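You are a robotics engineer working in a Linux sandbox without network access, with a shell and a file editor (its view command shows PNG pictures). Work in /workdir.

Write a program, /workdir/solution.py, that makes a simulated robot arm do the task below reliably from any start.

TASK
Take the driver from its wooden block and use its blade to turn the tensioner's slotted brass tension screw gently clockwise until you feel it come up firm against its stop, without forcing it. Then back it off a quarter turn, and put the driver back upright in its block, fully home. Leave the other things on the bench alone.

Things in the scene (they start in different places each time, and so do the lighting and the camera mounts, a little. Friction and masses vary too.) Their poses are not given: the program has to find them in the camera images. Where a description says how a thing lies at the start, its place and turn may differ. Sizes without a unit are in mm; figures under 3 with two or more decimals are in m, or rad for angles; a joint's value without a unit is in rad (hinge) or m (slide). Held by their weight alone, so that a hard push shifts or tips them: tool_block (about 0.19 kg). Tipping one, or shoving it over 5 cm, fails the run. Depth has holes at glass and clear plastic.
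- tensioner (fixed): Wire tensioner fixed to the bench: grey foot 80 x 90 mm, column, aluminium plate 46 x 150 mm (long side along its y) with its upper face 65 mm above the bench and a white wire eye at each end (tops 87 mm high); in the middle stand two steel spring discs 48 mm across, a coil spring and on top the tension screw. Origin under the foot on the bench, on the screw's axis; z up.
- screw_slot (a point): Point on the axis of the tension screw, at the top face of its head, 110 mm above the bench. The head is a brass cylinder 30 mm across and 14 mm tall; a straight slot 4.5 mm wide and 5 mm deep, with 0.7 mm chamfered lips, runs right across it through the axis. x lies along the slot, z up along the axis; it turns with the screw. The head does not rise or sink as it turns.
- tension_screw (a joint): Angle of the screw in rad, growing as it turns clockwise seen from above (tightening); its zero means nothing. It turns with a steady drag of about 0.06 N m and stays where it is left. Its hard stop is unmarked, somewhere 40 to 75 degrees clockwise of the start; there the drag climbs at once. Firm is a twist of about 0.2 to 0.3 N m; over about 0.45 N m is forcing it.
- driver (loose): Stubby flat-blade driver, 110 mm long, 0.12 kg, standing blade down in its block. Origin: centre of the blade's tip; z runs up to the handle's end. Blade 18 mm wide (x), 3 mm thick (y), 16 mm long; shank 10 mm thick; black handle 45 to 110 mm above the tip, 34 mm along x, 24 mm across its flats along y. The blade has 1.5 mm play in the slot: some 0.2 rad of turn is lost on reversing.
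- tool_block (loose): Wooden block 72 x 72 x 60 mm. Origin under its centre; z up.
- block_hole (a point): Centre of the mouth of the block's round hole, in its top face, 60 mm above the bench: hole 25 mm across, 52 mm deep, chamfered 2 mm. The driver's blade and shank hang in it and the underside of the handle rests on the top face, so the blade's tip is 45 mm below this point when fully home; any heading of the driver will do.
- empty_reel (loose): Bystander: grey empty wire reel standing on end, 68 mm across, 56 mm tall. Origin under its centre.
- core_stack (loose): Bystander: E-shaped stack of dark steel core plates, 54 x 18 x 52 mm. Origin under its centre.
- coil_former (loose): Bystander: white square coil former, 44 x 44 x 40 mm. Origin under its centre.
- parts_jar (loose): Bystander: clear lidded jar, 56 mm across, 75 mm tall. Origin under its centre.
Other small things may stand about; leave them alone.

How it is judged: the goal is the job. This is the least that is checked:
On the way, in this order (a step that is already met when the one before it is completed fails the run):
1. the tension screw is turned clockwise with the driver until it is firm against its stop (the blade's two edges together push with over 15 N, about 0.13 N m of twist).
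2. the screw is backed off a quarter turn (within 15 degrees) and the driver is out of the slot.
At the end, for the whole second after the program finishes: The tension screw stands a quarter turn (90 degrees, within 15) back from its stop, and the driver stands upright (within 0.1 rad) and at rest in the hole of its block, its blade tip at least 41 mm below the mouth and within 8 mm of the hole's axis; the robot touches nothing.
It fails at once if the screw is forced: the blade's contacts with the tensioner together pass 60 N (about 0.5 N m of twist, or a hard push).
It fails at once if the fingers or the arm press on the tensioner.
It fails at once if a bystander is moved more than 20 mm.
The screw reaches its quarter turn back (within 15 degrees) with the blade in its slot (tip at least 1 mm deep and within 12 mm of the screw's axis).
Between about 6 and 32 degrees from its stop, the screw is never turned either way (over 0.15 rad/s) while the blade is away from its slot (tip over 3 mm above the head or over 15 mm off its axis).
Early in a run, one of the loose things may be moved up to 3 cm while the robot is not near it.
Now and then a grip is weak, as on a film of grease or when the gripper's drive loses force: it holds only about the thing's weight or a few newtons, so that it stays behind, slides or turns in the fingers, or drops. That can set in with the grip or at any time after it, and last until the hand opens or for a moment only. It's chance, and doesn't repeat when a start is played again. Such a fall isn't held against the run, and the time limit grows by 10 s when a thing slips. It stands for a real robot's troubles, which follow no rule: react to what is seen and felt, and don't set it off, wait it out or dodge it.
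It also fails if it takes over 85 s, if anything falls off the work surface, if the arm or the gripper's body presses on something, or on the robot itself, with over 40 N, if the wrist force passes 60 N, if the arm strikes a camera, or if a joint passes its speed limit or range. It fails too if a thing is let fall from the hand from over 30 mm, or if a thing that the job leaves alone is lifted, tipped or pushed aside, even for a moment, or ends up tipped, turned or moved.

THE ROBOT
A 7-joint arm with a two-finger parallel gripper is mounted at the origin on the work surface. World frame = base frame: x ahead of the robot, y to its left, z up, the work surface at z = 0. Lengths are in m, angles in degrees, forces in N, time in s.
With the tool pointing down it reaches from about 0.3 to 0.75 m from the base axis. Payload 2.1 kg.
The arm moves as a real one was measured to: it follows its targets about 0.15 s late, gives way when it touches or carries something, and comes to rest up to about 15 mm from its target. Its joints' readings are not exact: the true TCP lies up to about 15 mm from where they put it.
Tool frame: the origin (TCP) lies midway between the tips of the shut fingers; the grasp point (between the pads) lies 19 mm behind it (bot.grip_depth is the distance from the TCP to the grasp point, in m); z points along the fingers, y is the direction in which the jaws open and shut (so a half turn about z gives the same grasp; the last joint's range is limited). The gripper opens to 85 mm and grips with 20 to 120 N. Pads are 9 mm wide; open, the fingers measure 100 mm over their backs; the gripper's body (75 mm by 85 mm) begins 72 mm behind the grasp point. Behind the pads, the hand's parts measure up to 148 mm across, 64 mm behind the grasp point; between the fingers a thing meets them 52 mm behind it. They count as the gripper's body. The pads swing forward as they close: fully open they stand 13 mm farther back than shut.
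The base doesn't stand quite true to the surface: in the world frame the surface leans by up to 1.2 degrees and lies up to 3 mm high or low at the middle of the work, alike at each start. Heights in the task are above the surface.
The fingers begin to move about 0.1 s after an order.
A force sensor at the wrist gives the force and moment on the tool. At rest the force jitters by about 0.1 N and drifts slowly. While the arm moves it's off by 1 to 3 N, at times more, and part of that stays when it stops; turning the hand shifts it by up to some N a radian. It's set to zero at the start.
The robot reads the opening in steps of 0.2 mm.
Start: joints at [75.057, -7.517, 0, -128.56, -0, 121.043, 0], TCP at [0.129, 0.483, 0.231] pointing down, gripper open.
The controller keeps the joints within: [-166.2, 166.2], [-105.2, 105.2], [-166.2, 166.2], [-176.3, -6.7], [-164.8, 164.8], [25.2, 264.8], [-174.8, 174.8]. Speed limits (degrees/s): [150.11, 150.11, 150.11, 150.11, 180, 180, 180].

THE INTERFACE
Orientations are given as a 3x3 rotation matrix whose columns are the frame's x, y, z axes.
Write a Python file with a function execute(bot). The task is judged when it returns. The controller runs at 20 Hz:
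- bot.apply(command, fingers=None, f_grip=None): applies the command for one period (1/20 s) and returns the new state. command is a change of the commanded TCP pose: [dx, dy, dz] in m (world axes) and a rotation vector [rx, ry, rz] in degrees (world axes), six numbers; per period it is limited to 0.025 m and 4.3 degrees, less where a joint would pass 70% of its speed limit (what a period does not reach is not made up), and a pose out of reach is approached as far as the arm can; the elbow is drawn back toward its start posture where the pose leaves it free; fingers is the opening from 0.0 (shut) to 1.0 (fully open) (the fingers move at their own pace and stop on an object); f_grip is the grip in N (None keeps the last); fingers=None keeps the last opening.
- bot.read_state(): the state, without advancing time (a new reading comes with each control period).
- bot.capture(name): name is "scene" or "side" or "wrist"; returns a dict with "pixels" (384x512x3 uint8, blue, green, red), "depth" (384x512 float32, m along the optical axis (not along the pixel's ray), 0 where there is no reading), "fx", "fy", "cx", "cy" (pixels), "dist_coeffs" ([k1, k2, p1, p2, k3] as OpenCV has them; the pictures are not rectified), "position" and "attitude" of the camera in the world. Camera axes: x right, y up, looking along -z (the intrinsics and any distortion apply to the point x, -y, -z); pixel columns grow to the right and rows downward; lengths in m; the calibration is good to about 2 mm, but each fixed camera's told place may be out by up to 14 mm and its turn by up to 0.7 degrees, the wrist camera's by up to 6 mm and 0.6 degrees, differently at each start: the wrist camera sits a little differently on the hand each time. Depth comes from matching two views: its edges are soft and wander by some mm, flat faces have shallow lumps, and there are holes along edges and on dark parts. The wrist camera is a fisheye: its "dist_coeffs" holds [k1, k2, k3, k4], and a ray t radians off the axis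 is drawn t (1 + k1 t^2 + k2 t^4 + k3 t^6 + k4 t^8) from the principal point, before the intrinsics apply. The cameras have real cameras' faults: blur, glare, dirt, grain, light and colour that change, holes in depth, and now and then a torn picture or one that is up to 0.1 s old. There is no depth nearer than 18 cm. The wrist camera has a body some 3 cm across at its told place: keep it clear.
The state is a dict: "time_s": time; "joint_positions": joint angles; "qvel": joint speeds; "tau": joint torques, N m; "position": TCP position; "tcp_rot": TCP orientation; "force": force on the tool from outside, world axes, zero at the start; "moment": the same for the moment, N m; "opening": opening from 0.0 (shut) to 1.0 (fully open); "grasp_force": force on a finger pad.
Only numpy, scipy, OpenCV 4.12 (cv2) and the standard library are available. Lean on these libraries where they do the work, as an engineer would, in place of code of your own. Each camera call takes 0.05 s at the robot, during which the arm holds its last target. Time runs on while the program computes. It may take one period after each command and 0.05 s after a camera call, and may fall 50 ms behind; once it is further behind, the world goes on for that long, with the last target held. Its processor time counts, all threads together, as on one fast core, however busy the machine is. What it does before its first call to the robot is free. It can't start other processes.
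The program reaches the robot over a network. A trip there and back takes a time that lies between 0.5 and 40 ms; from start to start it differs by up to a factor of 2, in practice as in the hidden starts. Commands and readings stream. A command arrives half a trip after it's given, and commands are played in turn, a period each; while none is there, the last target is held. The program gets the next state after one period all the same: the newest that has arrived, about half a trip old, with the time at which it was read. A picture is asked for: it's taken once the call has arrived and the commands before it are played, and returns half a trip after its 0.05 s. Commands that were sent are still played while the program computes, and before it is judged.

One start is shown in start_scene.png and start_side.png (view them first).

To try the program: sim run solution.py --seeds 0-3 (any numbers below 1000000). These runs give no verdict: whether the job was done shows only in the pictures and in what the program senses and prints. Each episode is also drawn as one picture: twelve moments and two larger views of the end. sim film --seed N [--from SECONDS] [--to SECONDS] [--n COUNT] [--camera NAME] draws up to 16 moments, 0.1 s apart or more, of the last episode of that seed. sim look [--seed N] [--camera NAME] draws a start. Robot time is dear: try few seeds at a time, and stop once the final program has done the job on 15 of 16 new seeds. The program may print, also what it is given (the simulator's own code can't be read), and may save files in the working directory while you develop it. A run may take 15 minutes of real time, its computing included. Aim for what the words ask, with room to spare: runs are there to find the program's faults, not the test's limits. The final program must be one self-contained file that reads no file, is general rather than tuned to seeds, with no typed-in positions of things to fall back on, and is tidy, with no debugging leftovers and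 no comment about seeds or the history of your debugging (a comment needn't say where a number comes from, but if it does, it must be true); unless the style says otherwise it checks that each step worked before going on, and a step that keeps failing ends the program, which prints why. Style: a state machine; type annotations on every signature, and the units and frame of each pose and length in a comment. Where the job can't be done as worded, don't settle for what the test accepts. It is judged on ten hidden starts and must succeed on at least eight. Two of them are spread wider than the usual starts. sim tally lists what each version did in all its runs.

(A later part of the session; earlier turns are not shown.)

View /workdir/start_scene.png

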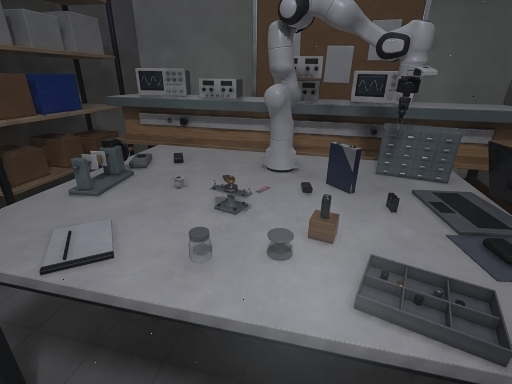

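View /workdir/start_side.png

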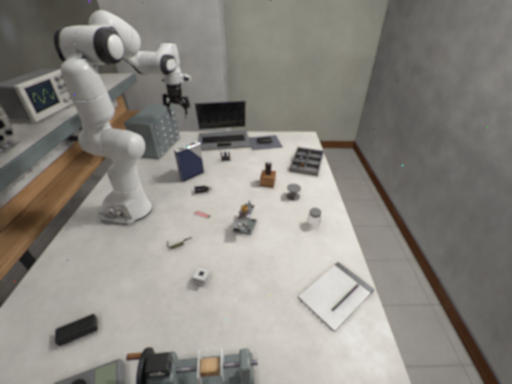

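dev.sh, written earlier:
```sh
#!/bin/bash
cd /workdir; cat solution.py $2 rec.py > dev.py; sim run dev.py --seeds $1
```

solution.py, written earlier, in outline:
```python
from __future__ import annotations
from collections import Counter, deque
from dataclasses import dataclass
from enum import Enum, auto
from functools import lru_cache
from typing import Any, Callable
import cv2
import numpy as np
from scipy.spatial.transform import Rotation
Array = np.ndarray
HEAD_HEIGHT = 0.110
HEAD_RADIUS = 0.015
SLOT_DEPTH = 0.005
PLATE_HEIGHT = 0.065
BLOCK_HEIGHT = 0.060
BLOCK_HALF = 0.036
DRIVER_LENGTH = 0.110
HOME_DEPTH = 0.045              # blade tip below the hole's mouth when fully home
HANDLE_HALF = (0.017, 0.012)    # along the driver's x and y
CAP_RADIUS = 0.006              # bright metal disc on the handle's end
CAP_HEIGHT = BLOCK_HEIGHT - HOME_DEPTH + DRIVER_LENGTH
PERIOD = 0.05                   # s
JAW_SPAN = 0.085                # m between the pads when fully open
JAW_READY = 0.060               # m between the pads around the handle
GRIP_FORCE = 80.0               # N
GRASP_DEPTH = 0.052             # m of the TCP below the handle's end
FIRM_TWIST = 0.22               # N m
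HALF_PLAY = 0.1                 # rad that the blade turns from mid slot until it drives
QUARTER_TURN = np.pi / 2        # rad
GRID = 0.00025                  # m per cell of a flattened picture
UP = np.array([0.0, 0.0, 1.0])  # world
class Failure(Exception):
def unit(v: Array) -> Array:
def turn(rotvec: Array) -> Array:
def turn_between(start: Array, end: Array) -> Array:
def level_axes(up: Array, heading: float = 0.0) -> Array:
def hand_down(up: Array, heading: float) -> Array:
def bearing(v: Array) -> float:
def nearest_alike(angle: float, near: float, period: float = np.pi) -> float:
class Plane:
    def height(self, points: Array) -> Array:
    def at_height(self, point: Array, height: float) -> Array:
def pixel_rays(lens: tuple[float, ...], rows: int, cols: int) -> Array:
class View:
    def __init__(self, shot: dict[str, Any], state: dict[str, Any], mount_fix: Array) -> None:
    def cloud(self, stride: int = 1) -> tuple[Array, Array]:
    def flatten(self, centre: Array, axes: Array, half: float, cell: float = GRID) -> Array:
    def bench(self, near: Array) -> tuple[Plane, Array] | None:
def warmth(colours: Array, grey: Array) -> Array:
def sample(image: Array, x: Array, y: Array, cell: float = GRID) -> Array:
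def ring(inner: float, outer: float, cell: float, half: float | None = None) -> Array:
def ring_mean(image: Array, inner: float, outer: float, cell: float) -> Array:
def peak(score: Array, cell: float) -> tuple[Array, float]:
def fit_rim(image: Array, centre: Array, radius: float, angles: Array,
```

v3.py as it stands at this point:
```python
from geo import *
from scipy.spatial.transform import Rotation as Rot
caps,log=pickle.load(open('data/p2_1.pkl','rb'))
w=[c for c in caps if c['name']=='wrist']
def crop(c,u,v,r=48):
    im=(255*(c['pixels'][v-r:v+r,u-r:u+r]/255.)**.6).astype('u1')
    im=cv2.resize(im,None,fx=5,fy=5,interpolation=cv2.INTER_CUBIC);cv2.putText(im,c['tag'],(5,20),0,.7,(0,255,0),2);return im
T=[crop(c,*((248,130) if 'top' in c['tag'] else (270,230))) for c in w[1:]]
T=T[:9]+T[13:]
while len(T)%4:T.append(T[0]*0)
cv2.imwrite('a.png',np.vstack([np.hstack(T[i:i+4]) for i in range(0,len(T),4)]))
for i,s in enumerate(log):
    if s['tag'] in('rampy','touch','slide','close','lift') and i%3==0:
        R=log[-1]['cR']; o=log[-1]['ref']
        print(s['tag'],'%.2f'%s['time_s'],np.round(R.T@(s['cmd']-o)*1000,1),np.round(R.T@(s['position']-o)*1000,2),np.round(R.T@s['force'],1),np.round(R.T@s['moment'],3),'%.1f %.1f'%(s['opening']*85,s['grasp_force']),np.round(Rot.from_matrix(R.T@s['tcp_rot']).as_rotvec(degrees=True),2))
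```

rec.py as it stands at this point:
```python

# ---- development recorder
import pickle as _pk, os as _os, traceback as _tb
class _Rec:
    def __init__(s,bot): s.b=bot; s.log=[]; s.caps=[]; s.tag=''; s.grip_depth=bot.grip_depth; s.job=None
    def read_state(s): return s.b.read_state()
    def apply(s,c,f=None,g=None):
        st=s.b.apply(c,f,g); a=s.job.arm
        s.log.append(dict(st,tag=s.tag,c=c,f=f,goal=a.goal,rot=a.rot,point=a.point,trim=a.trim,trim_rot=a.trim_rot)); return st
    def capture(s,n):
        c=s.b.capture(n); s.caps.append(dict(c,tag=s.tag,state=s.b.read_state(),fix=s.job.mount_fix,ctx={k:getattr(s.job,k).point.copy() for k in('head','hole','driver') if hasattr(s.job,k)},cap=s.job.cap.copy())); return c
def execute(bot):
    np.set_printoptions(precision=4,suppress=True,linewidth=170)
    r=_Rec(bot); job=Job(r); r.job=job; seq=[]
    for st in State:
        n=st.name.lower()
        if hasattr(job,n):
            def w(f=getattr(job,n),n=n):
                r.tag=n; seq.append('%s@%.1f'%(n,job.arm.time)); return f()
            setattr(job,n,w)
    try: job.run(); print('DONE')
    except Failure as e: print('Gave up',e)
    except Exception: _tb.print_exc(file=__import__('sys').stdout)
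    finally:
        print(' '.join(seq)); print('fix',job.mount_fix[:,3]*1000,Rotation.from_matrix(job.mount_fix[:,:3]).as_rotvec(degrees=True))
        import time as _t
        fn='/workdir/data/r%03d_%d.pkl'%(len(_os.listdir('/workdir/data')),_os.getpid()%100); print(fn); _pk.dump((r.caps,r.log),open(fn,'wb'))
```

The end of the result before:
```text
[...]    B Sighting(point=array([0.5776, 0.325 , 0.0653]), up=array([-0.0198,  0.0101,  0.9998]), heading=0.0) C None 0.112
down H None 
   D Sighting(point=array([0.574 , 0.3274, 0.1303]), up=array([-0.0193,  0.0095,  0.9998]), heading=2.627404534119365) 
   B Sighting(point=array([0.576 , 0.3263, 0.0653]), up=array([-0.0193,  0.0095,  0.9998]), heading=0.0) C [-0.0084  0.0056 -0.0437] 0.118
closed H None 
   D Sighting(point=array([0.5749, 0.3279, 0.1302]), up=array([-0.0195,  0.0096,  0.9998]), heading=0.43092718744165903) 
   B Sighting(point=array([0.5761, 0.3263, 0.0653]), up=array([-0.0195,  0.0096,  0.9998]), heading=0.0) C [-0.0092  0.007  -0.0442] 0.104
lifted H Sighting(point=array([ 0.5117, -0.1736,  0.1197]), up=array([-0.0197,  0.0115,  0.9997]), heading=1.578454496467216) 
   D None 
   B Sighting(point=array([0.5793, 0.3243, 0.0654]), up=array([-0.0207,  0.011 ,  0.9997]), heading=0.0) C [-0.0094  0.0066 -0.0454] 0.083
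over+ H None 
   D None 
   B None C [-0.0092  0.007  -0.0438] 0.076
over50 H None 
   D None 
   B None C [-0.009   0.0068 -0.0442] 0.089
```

```bash
cd /workdir; cat > t2.py <<'E'
from solution import *
import pickle,time
cv2.setNumThreads(1)
caps,log=pickle.load(open('data/p2_1.pkl','rb'))
w=[c for c in caps if c['name']=='wrist']
V=lambda c:View(c,c['state'],np.eye(3,4))
def T(n,f):
    for i in range(2):
        t=time.process_time();r=f();print(n,'%.3f'%(time.process_time()-t),end='; ')
    print();return r
v=T('view',lambda:V(w[0]));T('rays',lambda:pixel_rays(v.lens,384,512));b=T('bench',lambda:v.bench(np.array([.6,0,0])));S=T('S',lambda:Survey(v,*b));H=T('h',S.head);B=T('b',S.block)
T('sh',lambda:see_head(V(w[1]),H));T('sd',lambda:see_driver(V(w[2]),B));T('sb',lambda:see_block(V(w[2]),B));T('sc',lambda:see_held_cap(V(w[6]),np.array([0,0,-.045])))
E
python3 t2.py; sed -i 's/^def execute(bot):/def execute(bot):\n    cv2.setNumThreads(1)/' rec.py; ./dev.sh 1
```

```text
view 0.028; view 0.029; 
rays 0.070; rays 0.000; 
bench 0.005; bench 0.004; 
S 0.263; S 0.224; 
h 0.192; h 0.190; 
b 0.071; b 0.036; 
sh 0.025; sh 0.029; 
sd 0.046; sd 0.035; 
sb 0.018; sb 0.019; 
sc 0.007; sc 0.007; 
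seed 1: ran (51.03 s, 0.46 s of it while the program computed)
  peaks (forces smoothed over 0.04 s; joint_speed as a share of its limit): {'wrist_N': 12.3, 'joint_speed': 0.44}
  printed:
    cap [-0.0001  0.0014 -0.051 ] [ 0.0026 -0.0007 -0.0449] 0.022057201405152223
    lifted [ 0.0015 -0.0005 -0.0467]
    slot [-79.5936 -79.8835] [0.7078 0.262  0.25  ] [ 0.0023 -0.0006 -0.0452]
    insert True 0.00474726683742635 [ 0.6599 -1.0031  4.7597] [-0.8178 -0.0872  5.114   0.0676  0.2142 -0.0093]
    stop 0.22004822714329653 -52.421951931995686
    slot [-36.5367 -37.0422] [ 0.4241  0.7417 -0.0472] [ 0.001  -0.0006 -0.0474]
    return [ 0.0015 -0.0004 -0.0467]
    home True [ 0.1247 -0.777  44.9019]
    final [  1.6593  -1.8431 -64.9153]
    DONE
    survey@0.0 measure_screw@3.2 measure_driver@8.4 grasp@12.5 lift@17.6 read_slot@18.9 insert@22.2 tighten@27.2 back_off@36.3 withdraw@39.0 read_slot@40.0 put_back@41.2 check_home@49.1
    fix [-2.4815 -5.087  -0.0218] [ 0.1238 -0.1827  0.    ]
    /workdir/data/r002_77.pkl
seed 1 drawn, picture: /workdir/pics/film_3_1.png
1 run
```

```bash
cd /workdir; cat > plot.py <<'E'
import sys,pickle,cv2,numpy as np
from scipy.spatial.transform import Rotation as Rot
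caps,log=pickle.load(open(sys.argv[1],'rb'))
t0,t1=(float(sys.argv[2]),float(sys.argv[3])) if len(sys.argv)>2 else (0,999)
L=[s for s in log if t0<=s['time_s']<=t1]; t=np.array([s['time_s'] for s in L])
g=lambda f:np.array([f(s) for s in L]).reshape(len(L),-1)
tip=lambda s:s['position']+s['tcp_rot']@s['point']
P=[('err mm xyz',np.clip(g(lambda s:(tip(s)-s['goal'])*1000),-8,8)),('tip z',g(lambda s:tip(s)[2]*1000)),('rot err',np.clip(g(lambda s:Rot.from_matrix(s['tcp_rot']@s['rot'].T).as_rotvec(degrees=True)),-3,3)),('q7',g(lambda s:s['joint_positions'][6])),('F',g(lambda s:s['force'])),('Mxy',g(lambda s:s['moment'][:2])),('Mz tool',g(lambda s:s['moment']@s['tcp_rot'][:,2])),('gap, grip',g(lambda s:[s['opening']*85,s['grasp_force']]))]
W,H=1700,190;im=np.full((H*len(P),W,3),255,'u1');X=lambda v:(60+(v-t[0])/(t[-1]-t[0])*(W-70)).astype(int)
for k,(n,y) in enumerate(P):
    lo,hi=y.min(),y.max()+1e-9;Y=lambda v:(H*k+H-8-(v-lo)/(hi-lo)*(H-25)).astype(int)
    for v in np.linspace(lo,hi,5): cv2.line(im,(60,Y(v)),(W,Y(v)),(225,)*3);cv2.putText(im,'%.3g'%v,(0,Y(v)+4),0,.4,(0,0,0))
    if lo<0<hi: cv2.line(im,(60,Y(np.float64(0))),(W,Y(np.float64(0))),(120,)*3)
    for j in range(y.shape[1]): cv2.polylines(im,[np.c_[X(t),Y(y[:,j])]],False,[(0,0,220),(0,150,0),(220,0,0)][j],1,cv2.LINE_AA)
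    cv2.putText(im,n,(70,H*k+14),0,.5,(0,0,0))
for i in range(len(L)):
    if i==0 or L[i]['tag']!=L[i-1]['tag']: cv2.line(im,(X(t[i]),0),(X(t[i]),9999),(160,160,160));cv2.putText(im,'%s %.1f'%(L[i]['tag'],t[i]),(X(t[i]),H+30+(i%4)*14),0,.45,(0,0,0))
cv2.imwrite('a.png',im)
E
python3 plot.py data/r002_77.pkl; python3 - <<'E'
import pickle,numpy as np
caps,log=pickle.load(open('/workdir/data/r002_77.pkl','rb'))
for s in log:
    if 34.9<s['time_s']<37: print('%.2f cmd %.2f act %.2f Mz %.3f'%(s['time_s'],np.degrees(np.arctan2(s['rot'][1,0],s['rot'][0,0])),np.degrees(np.arctan2(s['tcp_rot'][1,0],s['tcp_rot'][0,0])),s['moment']@s['tcp_rot'][:,2]),s['grasp_force'],s['opening']*85)
E
```

View /workdir/a.png

```text
34.92 cmd -132.38 act -129.42 Mz -0.027 79.73985568176886 22.30503512880562
34.97 cmd -132.53 act -129.58 Mz -0.039 79.73954343238347 22.30503512880562
35.02 cmd -132.68 act -129.72 Mz -0.024 79.73815739762813 22.30503512880562
35.07 cmd -132.83 act -129.87 Mz -0.022 79.73774736769428 22.30503512880562
35.12 cmd -132.98 act -130.03 Mz -0.034 79.73779116121477 22.30503512880562
35.17 cmd -133.13 act -130.17 Mz -0.036 79.73677973230679 22.30503512880562
35.22 cmd -133.28 act -130.32 Mz -0.037 79.7372871771313 22.30503512880562
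35.27 cmd -133.43 act -130.46 Mz -0.041 79.73696091130478 22.30503512880562
35.32 cmd -133.58 act -130.60 Mz -0.064 79.73228615512198 22.30503512880562
35.37 cmd -133.73 act -130.74 Mz -0.051 79.79111194224515 22.30503512880562
35.42 cmd -133.88 act -130.87 Mz -0.062 79.8133244873361 22.30503512880562
35.47 cmd -134.03 act -131.00 Mz -0.085 79.82362868174732 22.30503512880562
35.52 cmd -134.18 act -131.13 Mz -0.098 79.83156260669602 22.30503512880562
35.57 cmd -134.33 act -131.26 Mz -0.099 79.84109452258963 22.30503512880562
35.62 cmd -134.48 act -131.39 Mz -0.095 79.85039149924887 22.30503512880562
35.67 cmd -134.63 act -131.53 Mz -0.129 79.85819349886697 22.30503512880562
35.72 cmd -134.63 act -131.66 Mz -0.114 79.8677192305422 22.30503512880562
35.77 cmd -134.63 act -131.78 Mz -0.139 79.87584751915165 22.30503512880562
35.82 cmd -134.63 act -131.88 Mz -0.140 79.88015831397206 22.30503512880562
35.87 cmd -134.63 act -131.95 Mz -0.143 79.88451914234247 22.30503512880562
35.92 cmd -134.63 act -131.97 Mz -0.153 79.88664392107239 22.30503512880562
35.97 cmd -134.63 act -131.99 Mz -0.153 79.88678732714106 22.30503512880562
36.02 cmd -134.63 act -132.01 Mz -0.140 79.88803245334566 22.30503512880562
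36.07 cmd -134.63 act -132.02 Mz -0.148 79.8880462231864 22.30503512880562
36.12 cmd -134.63 act -132.02 Mz -0.164 79.8878639823306 22.30503512880562
36.17 cmd -134.63 act -132.02 Mz -0.147 79.8877512872059 22.30503512880562
36.22 cmd -134.63 act -132.02 Mz -0.168 79.88838241652047 22.30503512880562
36.27 cmd -134.63 act -132.02 Mz -0.165 79.88810007980646 22.30503512880562
36.32 cmd -134.43 act -132.02 Mz -0.148 79.88835061893042 22.30503512880562
36.37 cmd -133.84 act -132.02 Mz -0.161 79.88783733453602 22.30503512880562
36.42 cmd -132.88 act -132.02 Mz -0.146 79.88634997607733 22.30503512880562
36.47 cmd -131.57 act -132.01 Mz -0.146 79.87887795310598 22.30503512880562
36.52 cmd -129.94 act -132.01 Mz -0.139 79.86608984545455 22.30503512880562
36.57 cmd -128.00 act -131.91 Mz -0.136 79.87555480756782 22.05720140515222
36.62 cmd -125.78 act -131.36 Mz -0.083 79.77671938954245 22.05720140515222
36.67 cmd -123.29 act -130.38 Mz -0.010 79.66072842748531 22.05720140515222
36.72 cmd -120.56 act -129.01 Mz 0.020 79.51565882195115 22.05720140515222
36.77 cmd -117.61 act -127.28 Mz 0.070 79.23248619175865 22.05720140515222
36.82 cmd -114.47 act -125.23 Mz 0.064 79.08470670467068 22.05720140515222
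36.87 cmd -111.14 act -122.88 Mz 0.068 79.0155183891693 22.05720140515222
36.92 cmd -107.65 act -120.25 Mz 0.055 78.98114877414628 22.05720140515222
36.97 cmd -104.03 act -117.41 Mz 0.139 78.9338311517713 22.05720140515222
```

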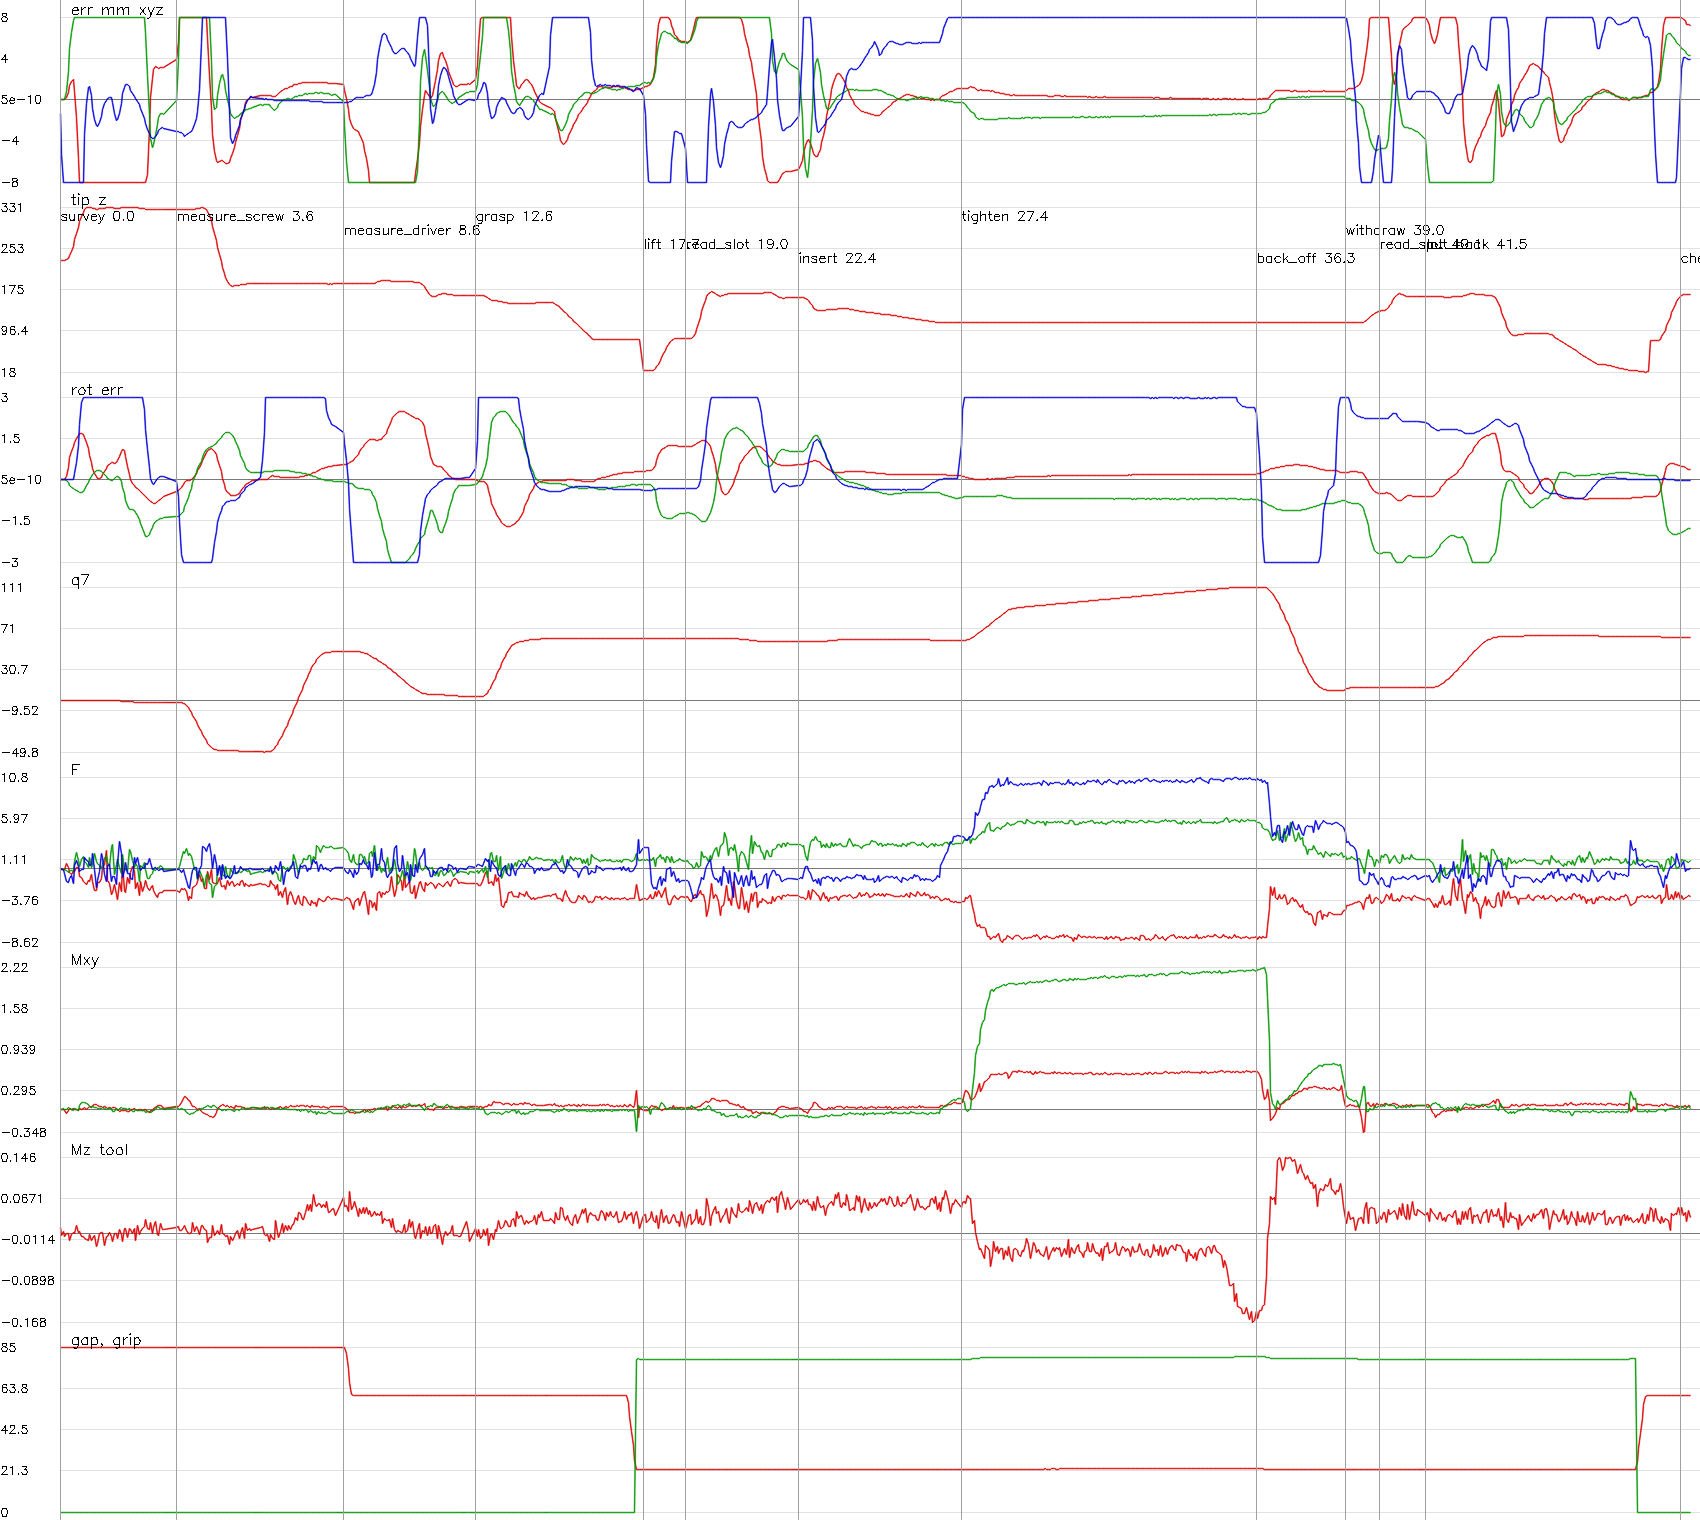

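```bash
cd /workdir; python3 - <<'E'
import pickle,numpy as np
np.set_printoptions(precision=2,suppress=True,linewidth=220)
caps,log=pickle.load(open('/workdir/data/r002_77.pkl','rb'))
ref=[s for s in log if s['time_s']>26.4][0]
for i,s in enumerate(log):
    if (26.4<s['time_s']<28.8 or 36.1<s['time_s']<38.9) and i%2:
        tip=s['position']+s['tcp_rot']@s['point']
        print('%.2f'%s['time_s'],s['joint_positions']-ref['joint_positions'],s['tau']-ref['tau'],s['force']-ref['force'],(tip-s['goal'])*1000,s['c'][:3]*1000)
print(ref['trim'],np.degrees(ref['trim_rot']),ref['joint_positions'])
E
```

```text
26.45 [0. 0. 0. 0. 0. 0. 0.] [0. 0. 0. 0. 0. 0. 0.] [0. 0. 0.] [-0.05  0.06  5.52] [ 0.   -0.02 -0.5 ]
26.55 [-0.13  0.08  0.12 -0.06 -0.    0.14 -0.08] [-0.01 -0.03  0.02 -0.    0.01 -0.03 -0.02] [ 0.   -0.25  0.01] [-0.05  0.01  5.5 ] [ 0.01 -0.02 -0.5 ]
26.65 [-0.25  0.16  0.24 -0.11 -0.    0.28 -0.14] [-0.   -0.02  0.01 -0.08  0.04 -0.01  0.04] [ 0.17 -0.05  0.44] [-0.03  0.01  5.53] [ 0.01 -0.01 -0.5 ]
26.75 [-0.36  0.23  0.35 -0.15 -0.    0.42 -0.18] [-0.03  0.47  0.02 -0.51 -0.02 -0.15 -0.  ] [-0.28  0.09  1.58] [ 0.17 -0.08  5.85] [ 0.   -0.01 -0.5 ]
26.85 [-0.48  0.23  0.46 -0.16  0.    0.47 -0.2 ] [-0.02  0.78  0.01 -0.7  -0.01 -0.07 -0.  ] [-0.15  0.11  2.36] [ 0.43 -0.14  6.87] [ 0.   -0.01 -0.5 ]
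26.95 [-0.57  0.23  0.56 -0.17 -0.01  0.51 -0.21] [ 0.01  1.26  0.03 -1.11  0.   -0.13 -0.03] [-0.14  0.28  3.28] [ 0.57 -0.13  7.83] [ 0.   -0.01 -0.5 ]
27.05 [-0.68  0.23  0.67 -0.18 -0.    0.57 -0.22] [ 0.02  1.75  0.01 -1.45  0.01 -0.16 -0.  ] [-0.41  0.37  4.27] [ 0.74 -0.17  8.79] [ 0.   -0.01 -0.5 ]
27.15 [-0.78  0.23  0.76 -0.2  -0.    0.63 -0.22] [-0.05  2.05  0.04 -1.77  0.02 -0.2   0.02] [-0.48  0.02  4.99] [ 0.91 -0.27  8.74] [0. 0. 0.]
27.25 [-0.87  0.23  0.86 -0.21 -0.    0.66 -0.21] [ 0.03  2.13  0.06 -1.79 -0.05 -0.19  0.02] [-0.53  0.2   5.1 ] [ 1.1  -0.28  8.77] [0. 0. 0.]
27.42 [-1.01  0.23  0.99 -0.21 -0.    0.66 -0.22] [-0.04  2.1  -0.01 -1.78  0.   -0.19  0.1 ] [-0.42  0.14  4.97] [ 1.08 -0.3   8.77] [-0. -0. -0.]
27.52 [-1.05  0.23  1.01 -0.21 -0.    0.68 -0.2 ] [-0.45  2.12 -0.38 -1.76  0.4  -0.22  1.08] [0.06 0.53 4.69] [ 1.09 -0.5   8.78] [-0. -0. -0.]
27.62 [-1.1   0.23  1.02 -0.22 -0.    0.75  0.76] [-0.13  2.16 -0.13 -1.82  0.34 -0.26  1.  ] [0.31 0.87 4.98] [ 1.21 -0.99  8.78] [-0. -0. -0.]
27.72 [-1.13  0.23  1.02 -0.23  0.    0.77  2.67] [-0.03  2.12 -0.01 -1.8   0.3  -0.28  1.01] [-1.03  0.77  5.32] [ 1.16 -1.28  8.73] [-0. -0. -0.]
27.82 [-1.17  0.23  1.02 -0.23 -0.    0.77  4.9 ] [ 0.19  2.1   0.22 -1.78  0.33 -0.26  0.99] [-2.76  0.65  7.89] [ 1.04 -1.64  8.76] [-0.  0. -0.]
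27.92 [-1.21  0.23  1.02 -0.24 -0.    0.77  7.24] [ 0.16  2.1   0.25 -1.77  0.32 -0.28  1.01] [-3.16  1.25  8.01] [ 0.88 -1.94  8.72] [-0.  0. -0.]
28.02 [-1.21  0.24  1.03 -0.24 -0.    0.77  9.68] [ 0.2   2.15  0.25 -1.77  0.33 -0.32  1.03] [-3.42  1.57  9.36] [ 0.9  -1.85  8.67] [-0.  0. -0.]
28.12 [-1.22  0.23  1.03 -0.24  0.    0.77 12.15] [ 0.21  2.12  0.24 -1.76  0.31 -0.29  1.05] [-3.57  1.91 10.22] [ 0.89 -1.9   8.69] [-0.  0. -0.]
28.22 [-1.22  0.24  1.03 -0.24  0.    0.77 14.63] [ 0.23  2.12  0.3  -1.77  0.35 -0.28  1.04] [-4.54  2.64 10.91] [ 0.87 -1.92  8.67] [-0.  0. -0.]
28.32 [-1.23  0.23  1.04 -0.25  0.    0.77 17.13] [ 0.24  2.09  0.31 -1.77  0.32 -0.3   1.07] [-4.59  1.69 11.05] [ 0.83 -1.95  8.66] [-0.  0. -0.]
28.42 [-1.24  0.22  1.04 -0.26  0.    0.77 19.62] [ 0.24  2.13  0.3  -1.68  0.34 -0.28  1.06] [-4.69  1.87 11.02] [ 0.72 -1.93  8.67] [-0.  0. -0.]
28.52 [-1.25  0.21  1.05 -0.27  0.    0.77 22.12] [ 0.24  2.21  0.29 -1.68  0.29 -0.29  1.06] [-4.19  2.02 11.86] [ 0.67 -1.87  8.65] [-0.  0. -0.]
28.62 [-1.26  0.2   1.06 -0.29 -0.    0.77 24.62] [ 0.23  2.2   0.32 -1.68  0.33 -0.25  1.06] [-5.18  2.17 11.12] [ 0.57 -1.87  8.67] [-0.  0. -0.]
28.72 [-1.27  0.18  1.07 -0.3  -0.    0.77 27.12] [ 0.24  2.26  0.31 -1.63  0.31 -0.32  1.07] [-4.91  2.25 11.54] [ 0.5  -1.85  8.66] [-0.  0. -0.]
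36.12 [-3.1   0.09  2.89 -0.41  0.    0.77 51.75] [ 0.15  2.3   0.29 -1.51  0.34 -0.23  1.2 ] [-4.75  2.91 11.97] [ 0.02 -1.41  8.66] [0. 0. 0.]
36.22 [-3.11  0.09  2.9  -0.41  0.    0.77 51.75] [ 0.14  2.31  0.26 -1.48  0.37 -0.26  1.15] [-4.64  2.9  11.76] [-0.01 -1.4   8.66] [0. 0. 0.]
36.32 [-3.12  0.09  2.91 -0.41 -0.    0.77 51.76] [ 0.13  2.35  0.27 -1.44  0.36 -0.3   1.15] [-4.58  2.77 11.68] [ 0.03 -1.38  8.66] [ 0. -0.  0.]
36.42 [-3.13  0.09  2.92 -0.41 -0.    0.77 51.76] [ 0.2   2.32  0.3  -1.49  0.29 -0.23  1.04] [-4.51  2.63 11.68] [ 0.06 -1.37  8.71] [ 0. -0.  0.]
36.52 [-3.15  0.09  2.95 -0.41  0.    0.77 51.76] [ 0.53  2.33  0.69 -1.5   0.02 -0.26  0.32] [-4.58  1.99 11.42] [ 0.06 -1.24  8.65] [ 0. -0.  0.]
36.62 [-3.19  0.09  3.01 -0.41 -0.    0.77 51.12] [ 0.72  2.31  0.82 -1.48 -0.05 -0.25  0.03] [-4.7   1.76 11.27] [ 0.13 -1.17  8.67] [ 0. -0.  0.]
36.72 [-3.27  0.09  3.12 -0.41 -0.01  0.77 48.81] [ 0.36  2.33  0.51 -1.49 -0.11 -0.25 -0.01] [-1.25  1.46  8.93] [ 0.22 -0.86  8.67] [ 0.01 -0.    0.  ]
36.82 [-3.36  0.09  3.27 -0.41 -0.01  0.79 45.09] [ 0.05  2.37  0.22 -1.55 -0.04 -0.33 -0.03] [0.32 0.48 4.99] [ 0.58 -0.31  8.69] [ 0.01 -0.    0.  ]
36.92 [-3.49  0.09  3.44 -0.41 -0.    0.82 40.14] [-0.05  2.36  0.03 -1.56 -0.05 -0.26 -0.  ] [0.1  0.57 5.1 ] [0.83 0.02 8.72] [ 0.01 -0.    0.  ]
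37.02 [-3.65  0.09  3.61 -0.41 -0.    0.81 34.28] [-0.06  2.34  0.07 -1.54 -0.02 -0.24 -0.03] [0.38 0.56 6.35] [0.86 0.11 8.73] [ 0.01 -0.    0.  ]
37.12 [-3.84  0.09  3.79 -0.41 -0.    0.82 27.66] [-0.08  2.35  0.05 -1.54 -0.04 -0.28  0.  ] [-0.03  0.84  4.37] [0.87 0.11 8.75] [ 0.01 -0.    0.  ]
37.22 [-4.03  0.09  3.98 -0.41 -0.    0.82 20.45] [-0.09  2.3   0.04 -1.56 -0.05 -0.24 -0.05] [0.16 0.38 5.35] [0.87 0.13 8.75] [0.01 0.   0.  ]
37.32 [-4.22  0.09  4.17 -0.41 -0.    0.81 12.83] [-0.13  2.28 -0.04 -1.53 -0.06 -0.25  0.02] [-0.46  1.73  5.13] [0.84 0.21 8.73] [0.01 0.   0.  ]
37.42 [-4.41  0.09  4.36 -0.41 -0.01  0.82  4.98] [-0.16  2.32 -0.01 -1.56 -0.06 -0.24  0.02] [0.11 1.84 6.81] [0.8  0.19 8.7 ] [0.01 0.   0.  ]
37.52 [-4.6   0.09  4.55 -0.41 -0.    0.82 -2.92] [-0.15  2.26 -0.04 -1.57 -0.01 -0.22  0.02] [-0.21  0.36  5.9 ] [0.85 0.21 8.77] [0.01 0.   0.  ]
37.62 [ -4.77   0.09   4.72  -0.41  -0.     0.81 -10.7 ] [-0.13  2.29  0.01 -1.59 -0.04 -0.14  0.02] [-0.71  1.43  6.49] [0.81 0.27 8.73] [0.01 0.   0.  ]
37.72 [ -4.93   0.09   4.88  -0.41  -0.     0.81 -18.19] [-0.14  2.28  0.02 -1.5  -0.06 -0.19  0.03] [-0.75  0.92  5.2 ] [0.8  0.28 8.71] [0.01 0.   0.  ]
37.82 [ -5.07   0.09   5.01  -0.41  -0.     0.82 -25.24] [-0.11  2.31  0.01 -1.56 -0.06 -0.17  0.03] [-1.72 -0.25  6.11] [0.77 0.21 8.71] [0. 0. 0.]
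37.92 [ -5.19   0.09   5.14  -0.41  -0.     0.82 -31.66] [-0.1   2.31  0.07 -1.56 -0.09 -0.15  0.01] [-1.89 -0.5   6.19] [0.83 0.24 8.76] [0. 0. 0.]
38.02 [ -5.28   0.09   5.23  -0.41  -0.     0.82 -37.28] [-0.05  2.28  0.08 -1.51 -0.11 -0.12  0.03] [-2.17 -0.55  6.24] [0.79 0.26 8.73] [0. 0. 0.]
38.12 [ -5.34   0.09   5.29  -0.41  -0.     0.82 -41.95] [ 0.01  2.28  0.13 -1.55 -0.13 -0.18  0.06] [-3.24 -0.52  6.89] [0.8  0.3  8.74] [0. 0. 0.]
38.22 [ -5.36   0.09   5.31  -0.41  -0.     0.81 -45.49] [ 0.01  2.24  0.15 -1.53 -0.1  -0.16  0.04] [-1.67 -1.09  5.89] [0.79 0.32 8.74] [0. 0. 0.]
38.32 [ -5.37   0.09   5.32  -0.41  -0.     0.82 -47.73] [ 0.1   2.28  0.22 -1.55 -0.19 -0.17  0.  ] [-2.48 -1.25  6.71] [0.8  0.3  8.74] [0. 0. 0.]
38.42 [ -5.37   0.09   5.32  -0.41  -0.     0.82 -48.74] [ 0.23  2.25  0.18 -1.54 -0.19 -0.16 -0.03] [-2.01 -0.8   6.65] [0.8  0.32 8.73] [0. 0. 0.]
38.52 [ -5.37   0.09   5.32  -0.41  -0.     0.81 -49.12] [ 0.3   2.23  0.15 -1.53 -0.23 -0.13 -0.07] [-1.65 -1.16  6.56] [0.79 0.29 8.73] [0. 0. 0.]
38.62 [ -5.37   0.09   5.31  -0.42  -0.01   0.82 -49.26] [ 0.37  2.26  0.16 -1.55 -0.2  -0.17 -0.01] [-1.87 -1.04  6.44] [0.75 0.28 8.7 ] [0. 0. 0.]
38.72 [ -5.37   0.09   5.31  -0.42  -0.     0.82 -49.32] [ 0.4   2.25  0.09 -1.55 -0.19 -0.16 -0.07] [-1.89 -1.01  6.71] [0.78 0.3  8.71] [-0. -0. -0.]
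38.82 [ -5.37   0.09   5.31  -0.42  -0.     0.82 -49.33] [ 0.32  2.26 -0.14 -1.51 -0.1  -0.13  0.2 ] [-1.98 -1.3   6.62] [0.79 0.29 8.72] [-0. -0. -0.]
[ 0.01 -0.    0.  ] [ 0.17 -1.66  0.94] [ -16.63    2.9    -4.3  -125.67   -0.54  129.76   59.48]
```

```bash
cd /workdir; cat > fric.py <<'E'
import pickle,numpy as np,sys
from scipy.spatial.transform import Rotation as Rot
from scipy.optimize import least_squares
np.set_printoptions(precision=3,suppress=True,linewidth=200)
DH=[(0,.333,0),(0,0,-90),(0,.316,90),(.0825,0,90),(-.0825,.384,-90),(0,0,90),(.088,0,90)]
def jac(q,p):
    T=np.eye(4);J=[]
    for (a,d,al),t in zip(DH,np.radians(q)):
        al=np.radians(al);ca,sa,c,s=np.cos(al),np.sin(al),np.cos(t),np.sin(t)
        T=T@np.array([[c,-s,0,a],[s*ca,c*ca,-sa,-d*sa],[s*sa,c*sa,ca,d*ca],[0,0,0,1]]);J.append(np.r_[np.cross(T[:3,2],p-T[:3,3]),T[:3,2]])
    return np.array(J).T,T
caps,log=pickle.load(open(sys.argv[1],'rb'))
s=log[100];J,T=jac(s['joint_positions'],s['position']);print(T[:3,:3].T@(s['position']-T[:3,3]))
cmdp=np.array([s['goal']+s['trim']-Rot.from_rotvec(s['trim_rot']).as_matrix()@s['rot']@s['point'] for s in log]);cmdR=[Rot.from_rotvec(s['trim_rot']).as_matrix()@s['rot'] for s in log]
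for i,s in enumerate(log):
    if s['tag'] in('grasp','lift','insert','withdraw','put_back') and i%4==0:
        J,_=jac(s['joint_positions'],s['position']);e=np.r_[cmdp[i-3]-s['position'],Rot.from_matrix(cmdR[i-3]@s['tcp_rot'].T).as_rotvec()]
        print(s['tag'][:4],'%.1f'%s['time_s'],np.round(s['qvel'],1),np.round(np.degrees(np.linalg.pinv(J,1e-2)@e),2))
E
python3 fric.py data/r002_77.pkl
```

```text
[ 0.    -0.     0.298]
gras 12.6 [ 1.   0.1 -1.6  0.1  1.  -0.  -0.6] [-0.08  1.18  0.29  2.52  0.32 -2.56 -1.03]
gras 12.8 [ 3.   0.1 -5.6  0.   6.4  0.   2.6] [ 0.03  0.62  0.08  1.57  0.34 -2.11  0.14]
gras 13.0 [  6.7  -7.9  -9.8 -17.    7.8  -0.   48.4] [ 0.18 -2.6  -0.44 -3.67  0.55  0.9   3.42]
gras 13.2 [  9.7 -22.6 -13.3 -38.2   8.2  14.7  70.5] [ 0.15 -4.33 -0.69 -6.61  0.94  3.34  4.87]
gras 13.4 [  9.  -24.1 -12.  -41.3   6.3  16.7  71.1] [ 0.3  -3.9  -0.72 -6.11  1.14  3.61  5.16]
gras 13.6 [  6.2 -17.3  -7.3 -29.5   3.2  12.9  52.3] [ 0.32 -2.86 -0.54 -4.41  1.14  3.05  4.41]
gras 13.8 [  0.5  -6.6  -0.7 -10.2   0.3   5.2  15.6] [ 0.1  -1.68 -0.22 -2.52  0.99  2.18  2.53]
gras 14.0 [-0.  -1.9 -0.1 -4.7  0.6  7.2  7.5] [-0.02 -1.41 -0.03 -2.09  0.86  1.9   1.37]
gras 14.2 [-0.  -4.4  0.  -8.   0.4  8.5  5.8] [-0.02 -1.82 -0.01 -2.54  0.9   2.13  1.34]
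gras 14.4 [ 0.  -4.4  0.  -6.   0.1  4.5  2.6] [-0.05 -1.64  0.05 -2.32  0.93  2.    1.13]
gras 14.6 [-0.  -0.9  0.  -1.3 -0.1  0.9  0.5] [-0.08 -1.23  0.08 -1.79  0.93  1.73  0.94]
gras 15.0 [-0.   0.  -0.  -1.6  0.   1.9 -0. ] [-0.09 -1.2   0.09 -1.64  0.93  1.56  0.87]
gras 15.2 [-0.   1.2 -0.  -6.8  0.1  7.9  0. ] [-0.12 -0.24  0.16 -0.9   0.96  1.78  0.67]
gras 15.4 [ 0.1  5.9  0.4 -0.7 -0.1  7.1 -0.1] [-0.19  0.15  0.21 -0.26  0.99  1.49  0.45]
gras 15.6 [0.  6.4 0.1 0.1 0.1 6.6 0. ] [-0.28  0.24  0.25 -0.    1.02  1.26  0.24]
gras 15.8 [-0.   5.9 -0.   0.1  0.   5.9 -0. ] [-0.37  0.28  0.31  0.1   1.07  1.18  0.02]
gras 16.0 [-0.6  5.9  0.3 -0.  -0.1  5.8  0. ] [-0.46  0.26  0.36  0.02  1.1   1.25 -0.18]
gras 16.2 [-0.8  4.4  0.7  0.1  0.   4.4 -0.1] [-0.48  0.14  0.41 -0.14  1.05  1.31 -0.33]
gras 16.4 [-0.5 -0.   0.6 -0.  -0.   0.4  0. ] [-0.47 -0.15  0.4  -0.18  0.97  0.96 -0.41]
gras 16.6 [-0.8 -0.   0.7  0.   0.   0.1 -0. ] [-0.49 -0.13  0.41 -0.18  0.96  0.89 -0.49]
gras 16.8 [-0.8  0.   0.8 -0.   0.1 -0.   0. ] [-0.52 -0.09  0.44 -0.17  0.93  0.76 -0.67]
gras 17.0 [-0.6  0.   0.6 -0.  -0.1  0.1  0.1] [-0.53 -0.03  0.46 -0.16  0.87  0.63 -0.84]
gras 17.2 [-0.3  0.1  0.5  0.   0.  -0.   0. ] [-0.54  0.01  0.46 -0.16  0.79  0.49 -0.99]
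gras 17.4 [-0.2  0.2  0.3  0.1  0.  -0.1  0.1] [-0.54 -0.    0.45 -0.15  0.73  0.43 -1.05]
gras 17.6 [-0.1 -0.5  0.  -0.4  0.6 -0.1  0. ] [-0.52  0.01  0.44 -0.15  0.7   0.43 -1.04]
lift 17.8 [-0.1 -0.   0.1  0.  -0.   0.  -0. ] [-0.51  0.01  0.43 -0.16  0.68  0.43 -1.02]
lift 18.0 [-0.1 -2.1  0.3  0.8 -0.  -0.1  0. ] [-0.49 -0.72  0.41 -0.03  0.65 -0.54 -1.  ]
lift 18.2 [  0.  -10.8   0.2   2.4  -0.1 -10.1  -0. ] [-0.45 -1.15  0.35  0.12  0.61 -2.29 -0.96]
lift 18.4 [  0.  -10.3  -0.    2.1   0.1 -11.7  -0.1] [-0.39 -0.56  0.28  0.43  0.57 -2.26 -0.9 ]
lift 18.6 [-0.1 -2.9  0.2  0.  -0.  -3.6  0. ] [-0.36 -0.13  0.24  0.76  0.53 -2.13 -0.86]
lift 18.8 [-0.2 -0.1  0.2  0.  -0.  -0.6  0. ] [-0.36 -0.07  0.24  0.79  0.52 -1.95 -0.85]
inse 22.5 [-0.7 -0.   0.7 -0.  -0.  -0.  -0. ] [-0.11  0.29 -0.05  0.63  1.1   0.45 -1.01]
inse 22.7 [-2.4  1.5  7.  -5.5 -0.   5.1  0. ] [-0.02  0.12  0.02 -0.39  1.05  1.44 -0.38]
inse 22.9 [-1.9  2.4  6.4 -8.9  0.  10.1  2.5] [-0.07 -0.34 -0.05 -0.71  1.01  1.71  0.61]
inse 23.1 [-5.3 -0.1  3.3 -0.1  0.1  2.7 -0. ] [-0.08 -0.49 -0.06 -0.33  0.99  1.01  0.59]
inse 23.3 [-3.9 -0.   3.9  0.   0.1  3.1  3.3] [ 0.03 -0.85  0.03 -0.76  0.83  1.27  1.07]
inse 23.5 [-3.  -0.4  3.9 -0.1 -0.   1.1  3.3] [ 0.01 -1.19 -0.   -1.16  0.64  1.44  1.09]
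inse 23.7 [-3.2 -1.5  3.2 -1.5 -0.1  0.7  1.2] [ 0.01 -1.36 -0.01 -1.44  0.45  1.6   1.07]
inse 23.9 [-3.1 -1.4  2.9 -2.3 -0.   1.2  0. ] [ 0.03 -1.33  0.01 -1.41  0.27  1.6   1.1 ]
inse 24.1 [-3.  -0.   2.7 -2.4  0.   2.5  0. ] [ 0.02 -1.15  0.   -1.28  0.28  1.61  0.91]
inse 24.3 [-2.8 -0.   2.5 -1.6  0.   2.1 -0.1] [ 0.01 -0.94  0.   -1.06  0.32  1.53  0.69]
inse 24.5 [-2.5  0.   2.4 -1.5  0.   2.  -0. ] [-0.01 -0.65 -0.01 -0.85  0.36  1.51  0.47]
inse 24.7 [-2.4 -0.   2.3 -1.5 -0.   2.1 -0.1] [-0.02 -0.32 -0.01 -0.59  0.41  1.48  0.23]
inse 24.9 [-2.2  0.7  2.2 -0.5 -0.   1.4 -0. ] [-0.03 -0.02 -0.01 -0.36  0.45  1.46 -0.01]
inse 25.1 [-2.1  0.7  2.   0.   0.   0.9 -0. ] [-0.04  0.03 -0.02 -0.2   0.47  1.3  -0.24]
inse 25.3 [-2.   1.4  1.9  0.   0.   1.3  0. ] [-0.06  0.07 -0.02 -0.2   0.5   1.33 -0.46]
inse 25.5 [-1.8  1.2  1.7  0.1  0.   1.2 -0. ] [-0.07 -0.   -0.02 -0.26  0.51  1.34 -0.68]
inse 25.7 [-1.7  1.   1.7 -0.3 -0.1  1.1 -0.1] [-0.08 -0.07 -0.02 -0.37  0.52  1.41 -0.89]
inse 25.9 [-1.6  0.7  1.6 -0.9  0.   1.5  0.1] [-0.09 -0.1  -0.02 -0.4   0.52  1.44 -1.1 ]
inse 26.1 [-1.3  0.6  1.5 -0.9  0.1  1.5  0.1] [-0.1  -0.09 -0.01 -0.39  0.53  1.44 -1.31]
inse 26.3 [-1.4  0.8  1.2 -0.6 -0.   1.5 -0.8] [-0.11 -0.07 -0.01 -0.38  0.53  1.44 -1.43]
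inse 26.5 [-1.3  0.8  1.2 -0.6 -0.1  1.3 -0.8] [-0.11 -0.07 -0.01 -0.38  0.54  1.44 -1.44]
inse 26.7 [-1.2  0.8  1.2 -0.5  0.   1.4 -0.4] [-0.12 -0.07 -0.   -0.38  0.54  1.43 -1.43]
inse 26.9 [-1.  -0.   1.  -0.2 -0.1  0.5 -0.1] [-0.11  0.08 -0.   -0.47  0.54  1.58 -1.41]
inse 27.1 [-1.  -0.   0.9 -0.2 -0.   0.5 -0. ] [-0.12  0.24 -0.   -0.56  0.54  1.76 -1.4 ]
with 39.2 [ 0.1  0.   0.1 -0.   0.   0.1  5. ] [ 0.01  0.45 -0.05 -0.36  0.21  1.58  1.59]
with 39.4 [ 0.   0.   0.   0.1 -0.  -0.1  0.6] [ 0.01  0.08 -0.03 -0.11  0.22  0.93  1.16]
with 39.6 [-0.3 -1.3 -0.   1.4 -0.1 -0.   0.1] [ 0.02 -0.56 -0.02  0.25  0.24 -0.24  1.1 ]
with 39.8 [ 0.1 -4.5  0.2  1.8 -0.   0.1 -0. ] [ 0.05 -0.66  0.02  0.48  0.26 -1.57  1.11]
with 40.0 [-0.1 -3.3 -0.1  0.7 -0.  -3.2 -0.1] [ 0.05 -0.4   0.03  0.8   0.27 -2.38  1.12]
put_ 41.6 [-0.   0.   0.1 -0.  -0.  -0.1 -0. ] [-0.    0.57 -0.01  1.64  0.3  -2.46  0.89]
put_ 41.8 [ 6.  -0.   5.2 -0.  -0.  -1.7  9.4] [ 0.29 -0.    0.26  0.92  0.24 -2.14  1.53]
put_ 42.0 [13.6 -1.6 12.  -2.5 -0.1 -0.7 22. ] [ 0.17 -1.25  0.14 -0.61  0.16 -1.42  1.5 ]
put_ 42.2 [17.4 -5.6 15.  -6.2 -0.1 -0.  28.3] [ 0.04 -1.69  0.03 -1.08  0.13 -1.09  1.42]
put_ 42.4 [21.1 -1.6 17.  -0.9 -0.  -0.  33.8] [ 0.   -1.15  0.01 -0.64  0.03 -1.01  1.47]
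put_ 42.6 [23.1  0.2 16.4  0.9 -0.1 -0.1 35.7] [-0.03  0.11 -0.02  0.83 -0.46 -1.26  1.63]
put_ 42.8 [24.4 12.7 13.  16.6 -5.9 -0.1 36.2] [ 0.01  1.99 -0.05  2.69 -1.32 -1.96  1.97]
put_ 43.0 [ 25.   23.9   7.5  27.2 -10.1  -2.6  33. ] [ 0.23  2.55 -0.16  3.64 -1.5  -3.2   2.03]
put_ 43.2 [24.4 25.7  1.5 32.6 -9.8 -9.1 25.7] [ 0.49  2.47 -0.31  4.   -1.43 -3.74  1.92]
put_ 43.4 [ 18.2  22.    0.1  29.7  -7.  -10.1  16.7] [ 0.64  2.26 -0.44  3.92 -1.27 -3.7   1.72]
put_ 43.6 [12.9 15.8 -5.5 13.3 -3.3  0.2  7.2] [ 0.66  1.84 -0.54  3.22 -1.17 -3.1   1.57]
put_ 43.8 [ 6.9 16.2 -9.1 -0.  -1.5  5.3  0.3] [ 0.5   0.96 -0.49  1.18 -0.98  0.22  1.51]
put_ 44.0 [ 5.7 11.2 -6.9 -2.7 -0.1 13.2  0. ] [ 0.53 -0.33 -0.42 -0.37 -0.94  1.36  1.65]
put_ 44.2 [ 4.6 -1.1 -4.3 -0.   0.2  1.4 -0. ] [ 0.34 -0.89 -0.34 -0.56 -0.57  0.89  1.46]
put_ 44.4 [ 5.4 -1.1 -5.6  0.  -0.   0.   4. ] [ 0.26 -0.62 -0.27 -0.25 -0.17  0.54  1.56]
put_ 44.6 [ 4.5  0.1 -4.8  0.6 -0.  -0.   3.4] [ 0.1  -0.42 -0.1   0.12  0.41  0.06  1.39]
put_ 44.8 [ 3.4 -0.  -4.1  0.6  4.1 -0.  -0. ] [-0.01 -0.28  0.02  0.39  0.76 -0.39  1.17]
put_ 45.0 [ 1.9 -0.1 -2.1  0.   2.1  0.2  0. ] [-0.04 -0.17  0.07  0.59  0.74 -0.81  0.8 ]
put_ 45.2 [ 3.5  1.1 -3.4 -0.6  1.3  0.   0. ] [-0.07  0.05  0.09  0.14  0.72 -0.11  0.64]
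put_ 45.4 [ 3.   3.1 -3.2 -1.4  0.7 -0.  -0. ] [-0.19 -0.05  0.14 -0.25  0.73  0.94  0.34]
put_ 45.6 [ 2.6  3.6 -3.  -0.   0.5  3.8  0. ] [-0.27 -0.07  0.21 -0.31  0.73  1.34 -0.01]
put_ 45.8 [ 2.5  4.1 -2.7  0.   0.5  4.4  0. ] [-0.32  0.12  0.28 -0.02  0.72  1.18 -0.38]
put_ 46.0 [ 2.3  4.5 -2.5 -0.   0.5  4.2  0. ] [-0.39  0.32  0.36  0.18  0.73  1.12 -0.77]
put_ 46.2 [ 2.   4.2 -2.3 -0.   0.4  4.3 -0.6] [-0.49  0.19  0.45  0.19  0.73  1.02 -1.15]
put_ 46.4 [ 1.7  3.6 -2.1  0.1  0.9  3.6 -2.1] [-0.52  0.15  0.48  0.09  0.7   1.09 -1.26]
put_ 46.6 [ 1.5  3.1 -1.9 -0.1  0.9  3.1 -1.9] [-0.52  0.08  0.49 -0.11  0.67  1.24 -1.23]
put_ 46.8 [ 1.4  0.1 -1.7  0.   1.1  0.6 -1.1] [-0.53 -0.14  0.49 -0.22  0.69  1.1  -1.2 ]
put_ 47.0 [ 1.4  1.1 -1.8 -0.5  1.   1.3 -0.8] [-0.53 -0.07  0.48 -0.42  0.67  1.4  -1.16]
put_ 47.2 [ 1.3  1.2 -1.5 -0.9  0.8  2.1 -0.4] [-0.54 -0.17  0.48 -0.48  0.67  1.4  -1.15]
put_ 47.4 [ 1.2  0.9 -1.5 -0.7  0.8  1.7 -0.5] [-0.54 -0.19  0.48 -0.49  0.66  1.39 -1.14]
put_ 47.6 [ 1.1  1.1 -1.3 -0.5  0.8  1.7 -0.4] [-0.54 -0.15  0.48 -0.46  0.66  1.4  -1.14]
put_ 47.8 [ 0.9 -0.1 -1.1  0.   0.9  0.1 -0.5] [-0.52  0.06  0.47 -0.5   0.62  1.59 -1.12]
put_ 48.0 [ 0.9  0.9 -1.   0.1  0.6  1.1 -0.3] [-0.53 -0.03  0.48 -0.45  0.64  1.42 -1.14]
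put_ 48.2 [ 0.8 -0.1 -0.9 -0.   0.5  0.1 -0.4] [-0.53 -0.09  0.49 -0.45  0.65  1.33 -1.15]
put_ 48.4 [ 0.6 -0.1 -0.6 -0.   0.6  0.6 -0.4] [-0.53 -0.16  0.49 -0.44  0.65  1.22 -1.15]
put_ 48.6 [ 0.7 -7.5 -0.5  2.   0.9 -0.  -0.6] [-0.54 -1.04  0.53 -0.32  0.75 -0.51 -1.21]
put_ 48.8 [  0.7 -14.6  -0.3   3.2   1.2 -15.4  -0.6] [-0.52 -0.95  0.53  0.05  0.88 -2.35 -1.3 ]
put_ 49.0 [  0.8 -11.   -0.4   3.6   1.  -14.9  -0.5] [-0.49 -0.27  0.47  0.52  0.94 -2.26 -1.34]
```

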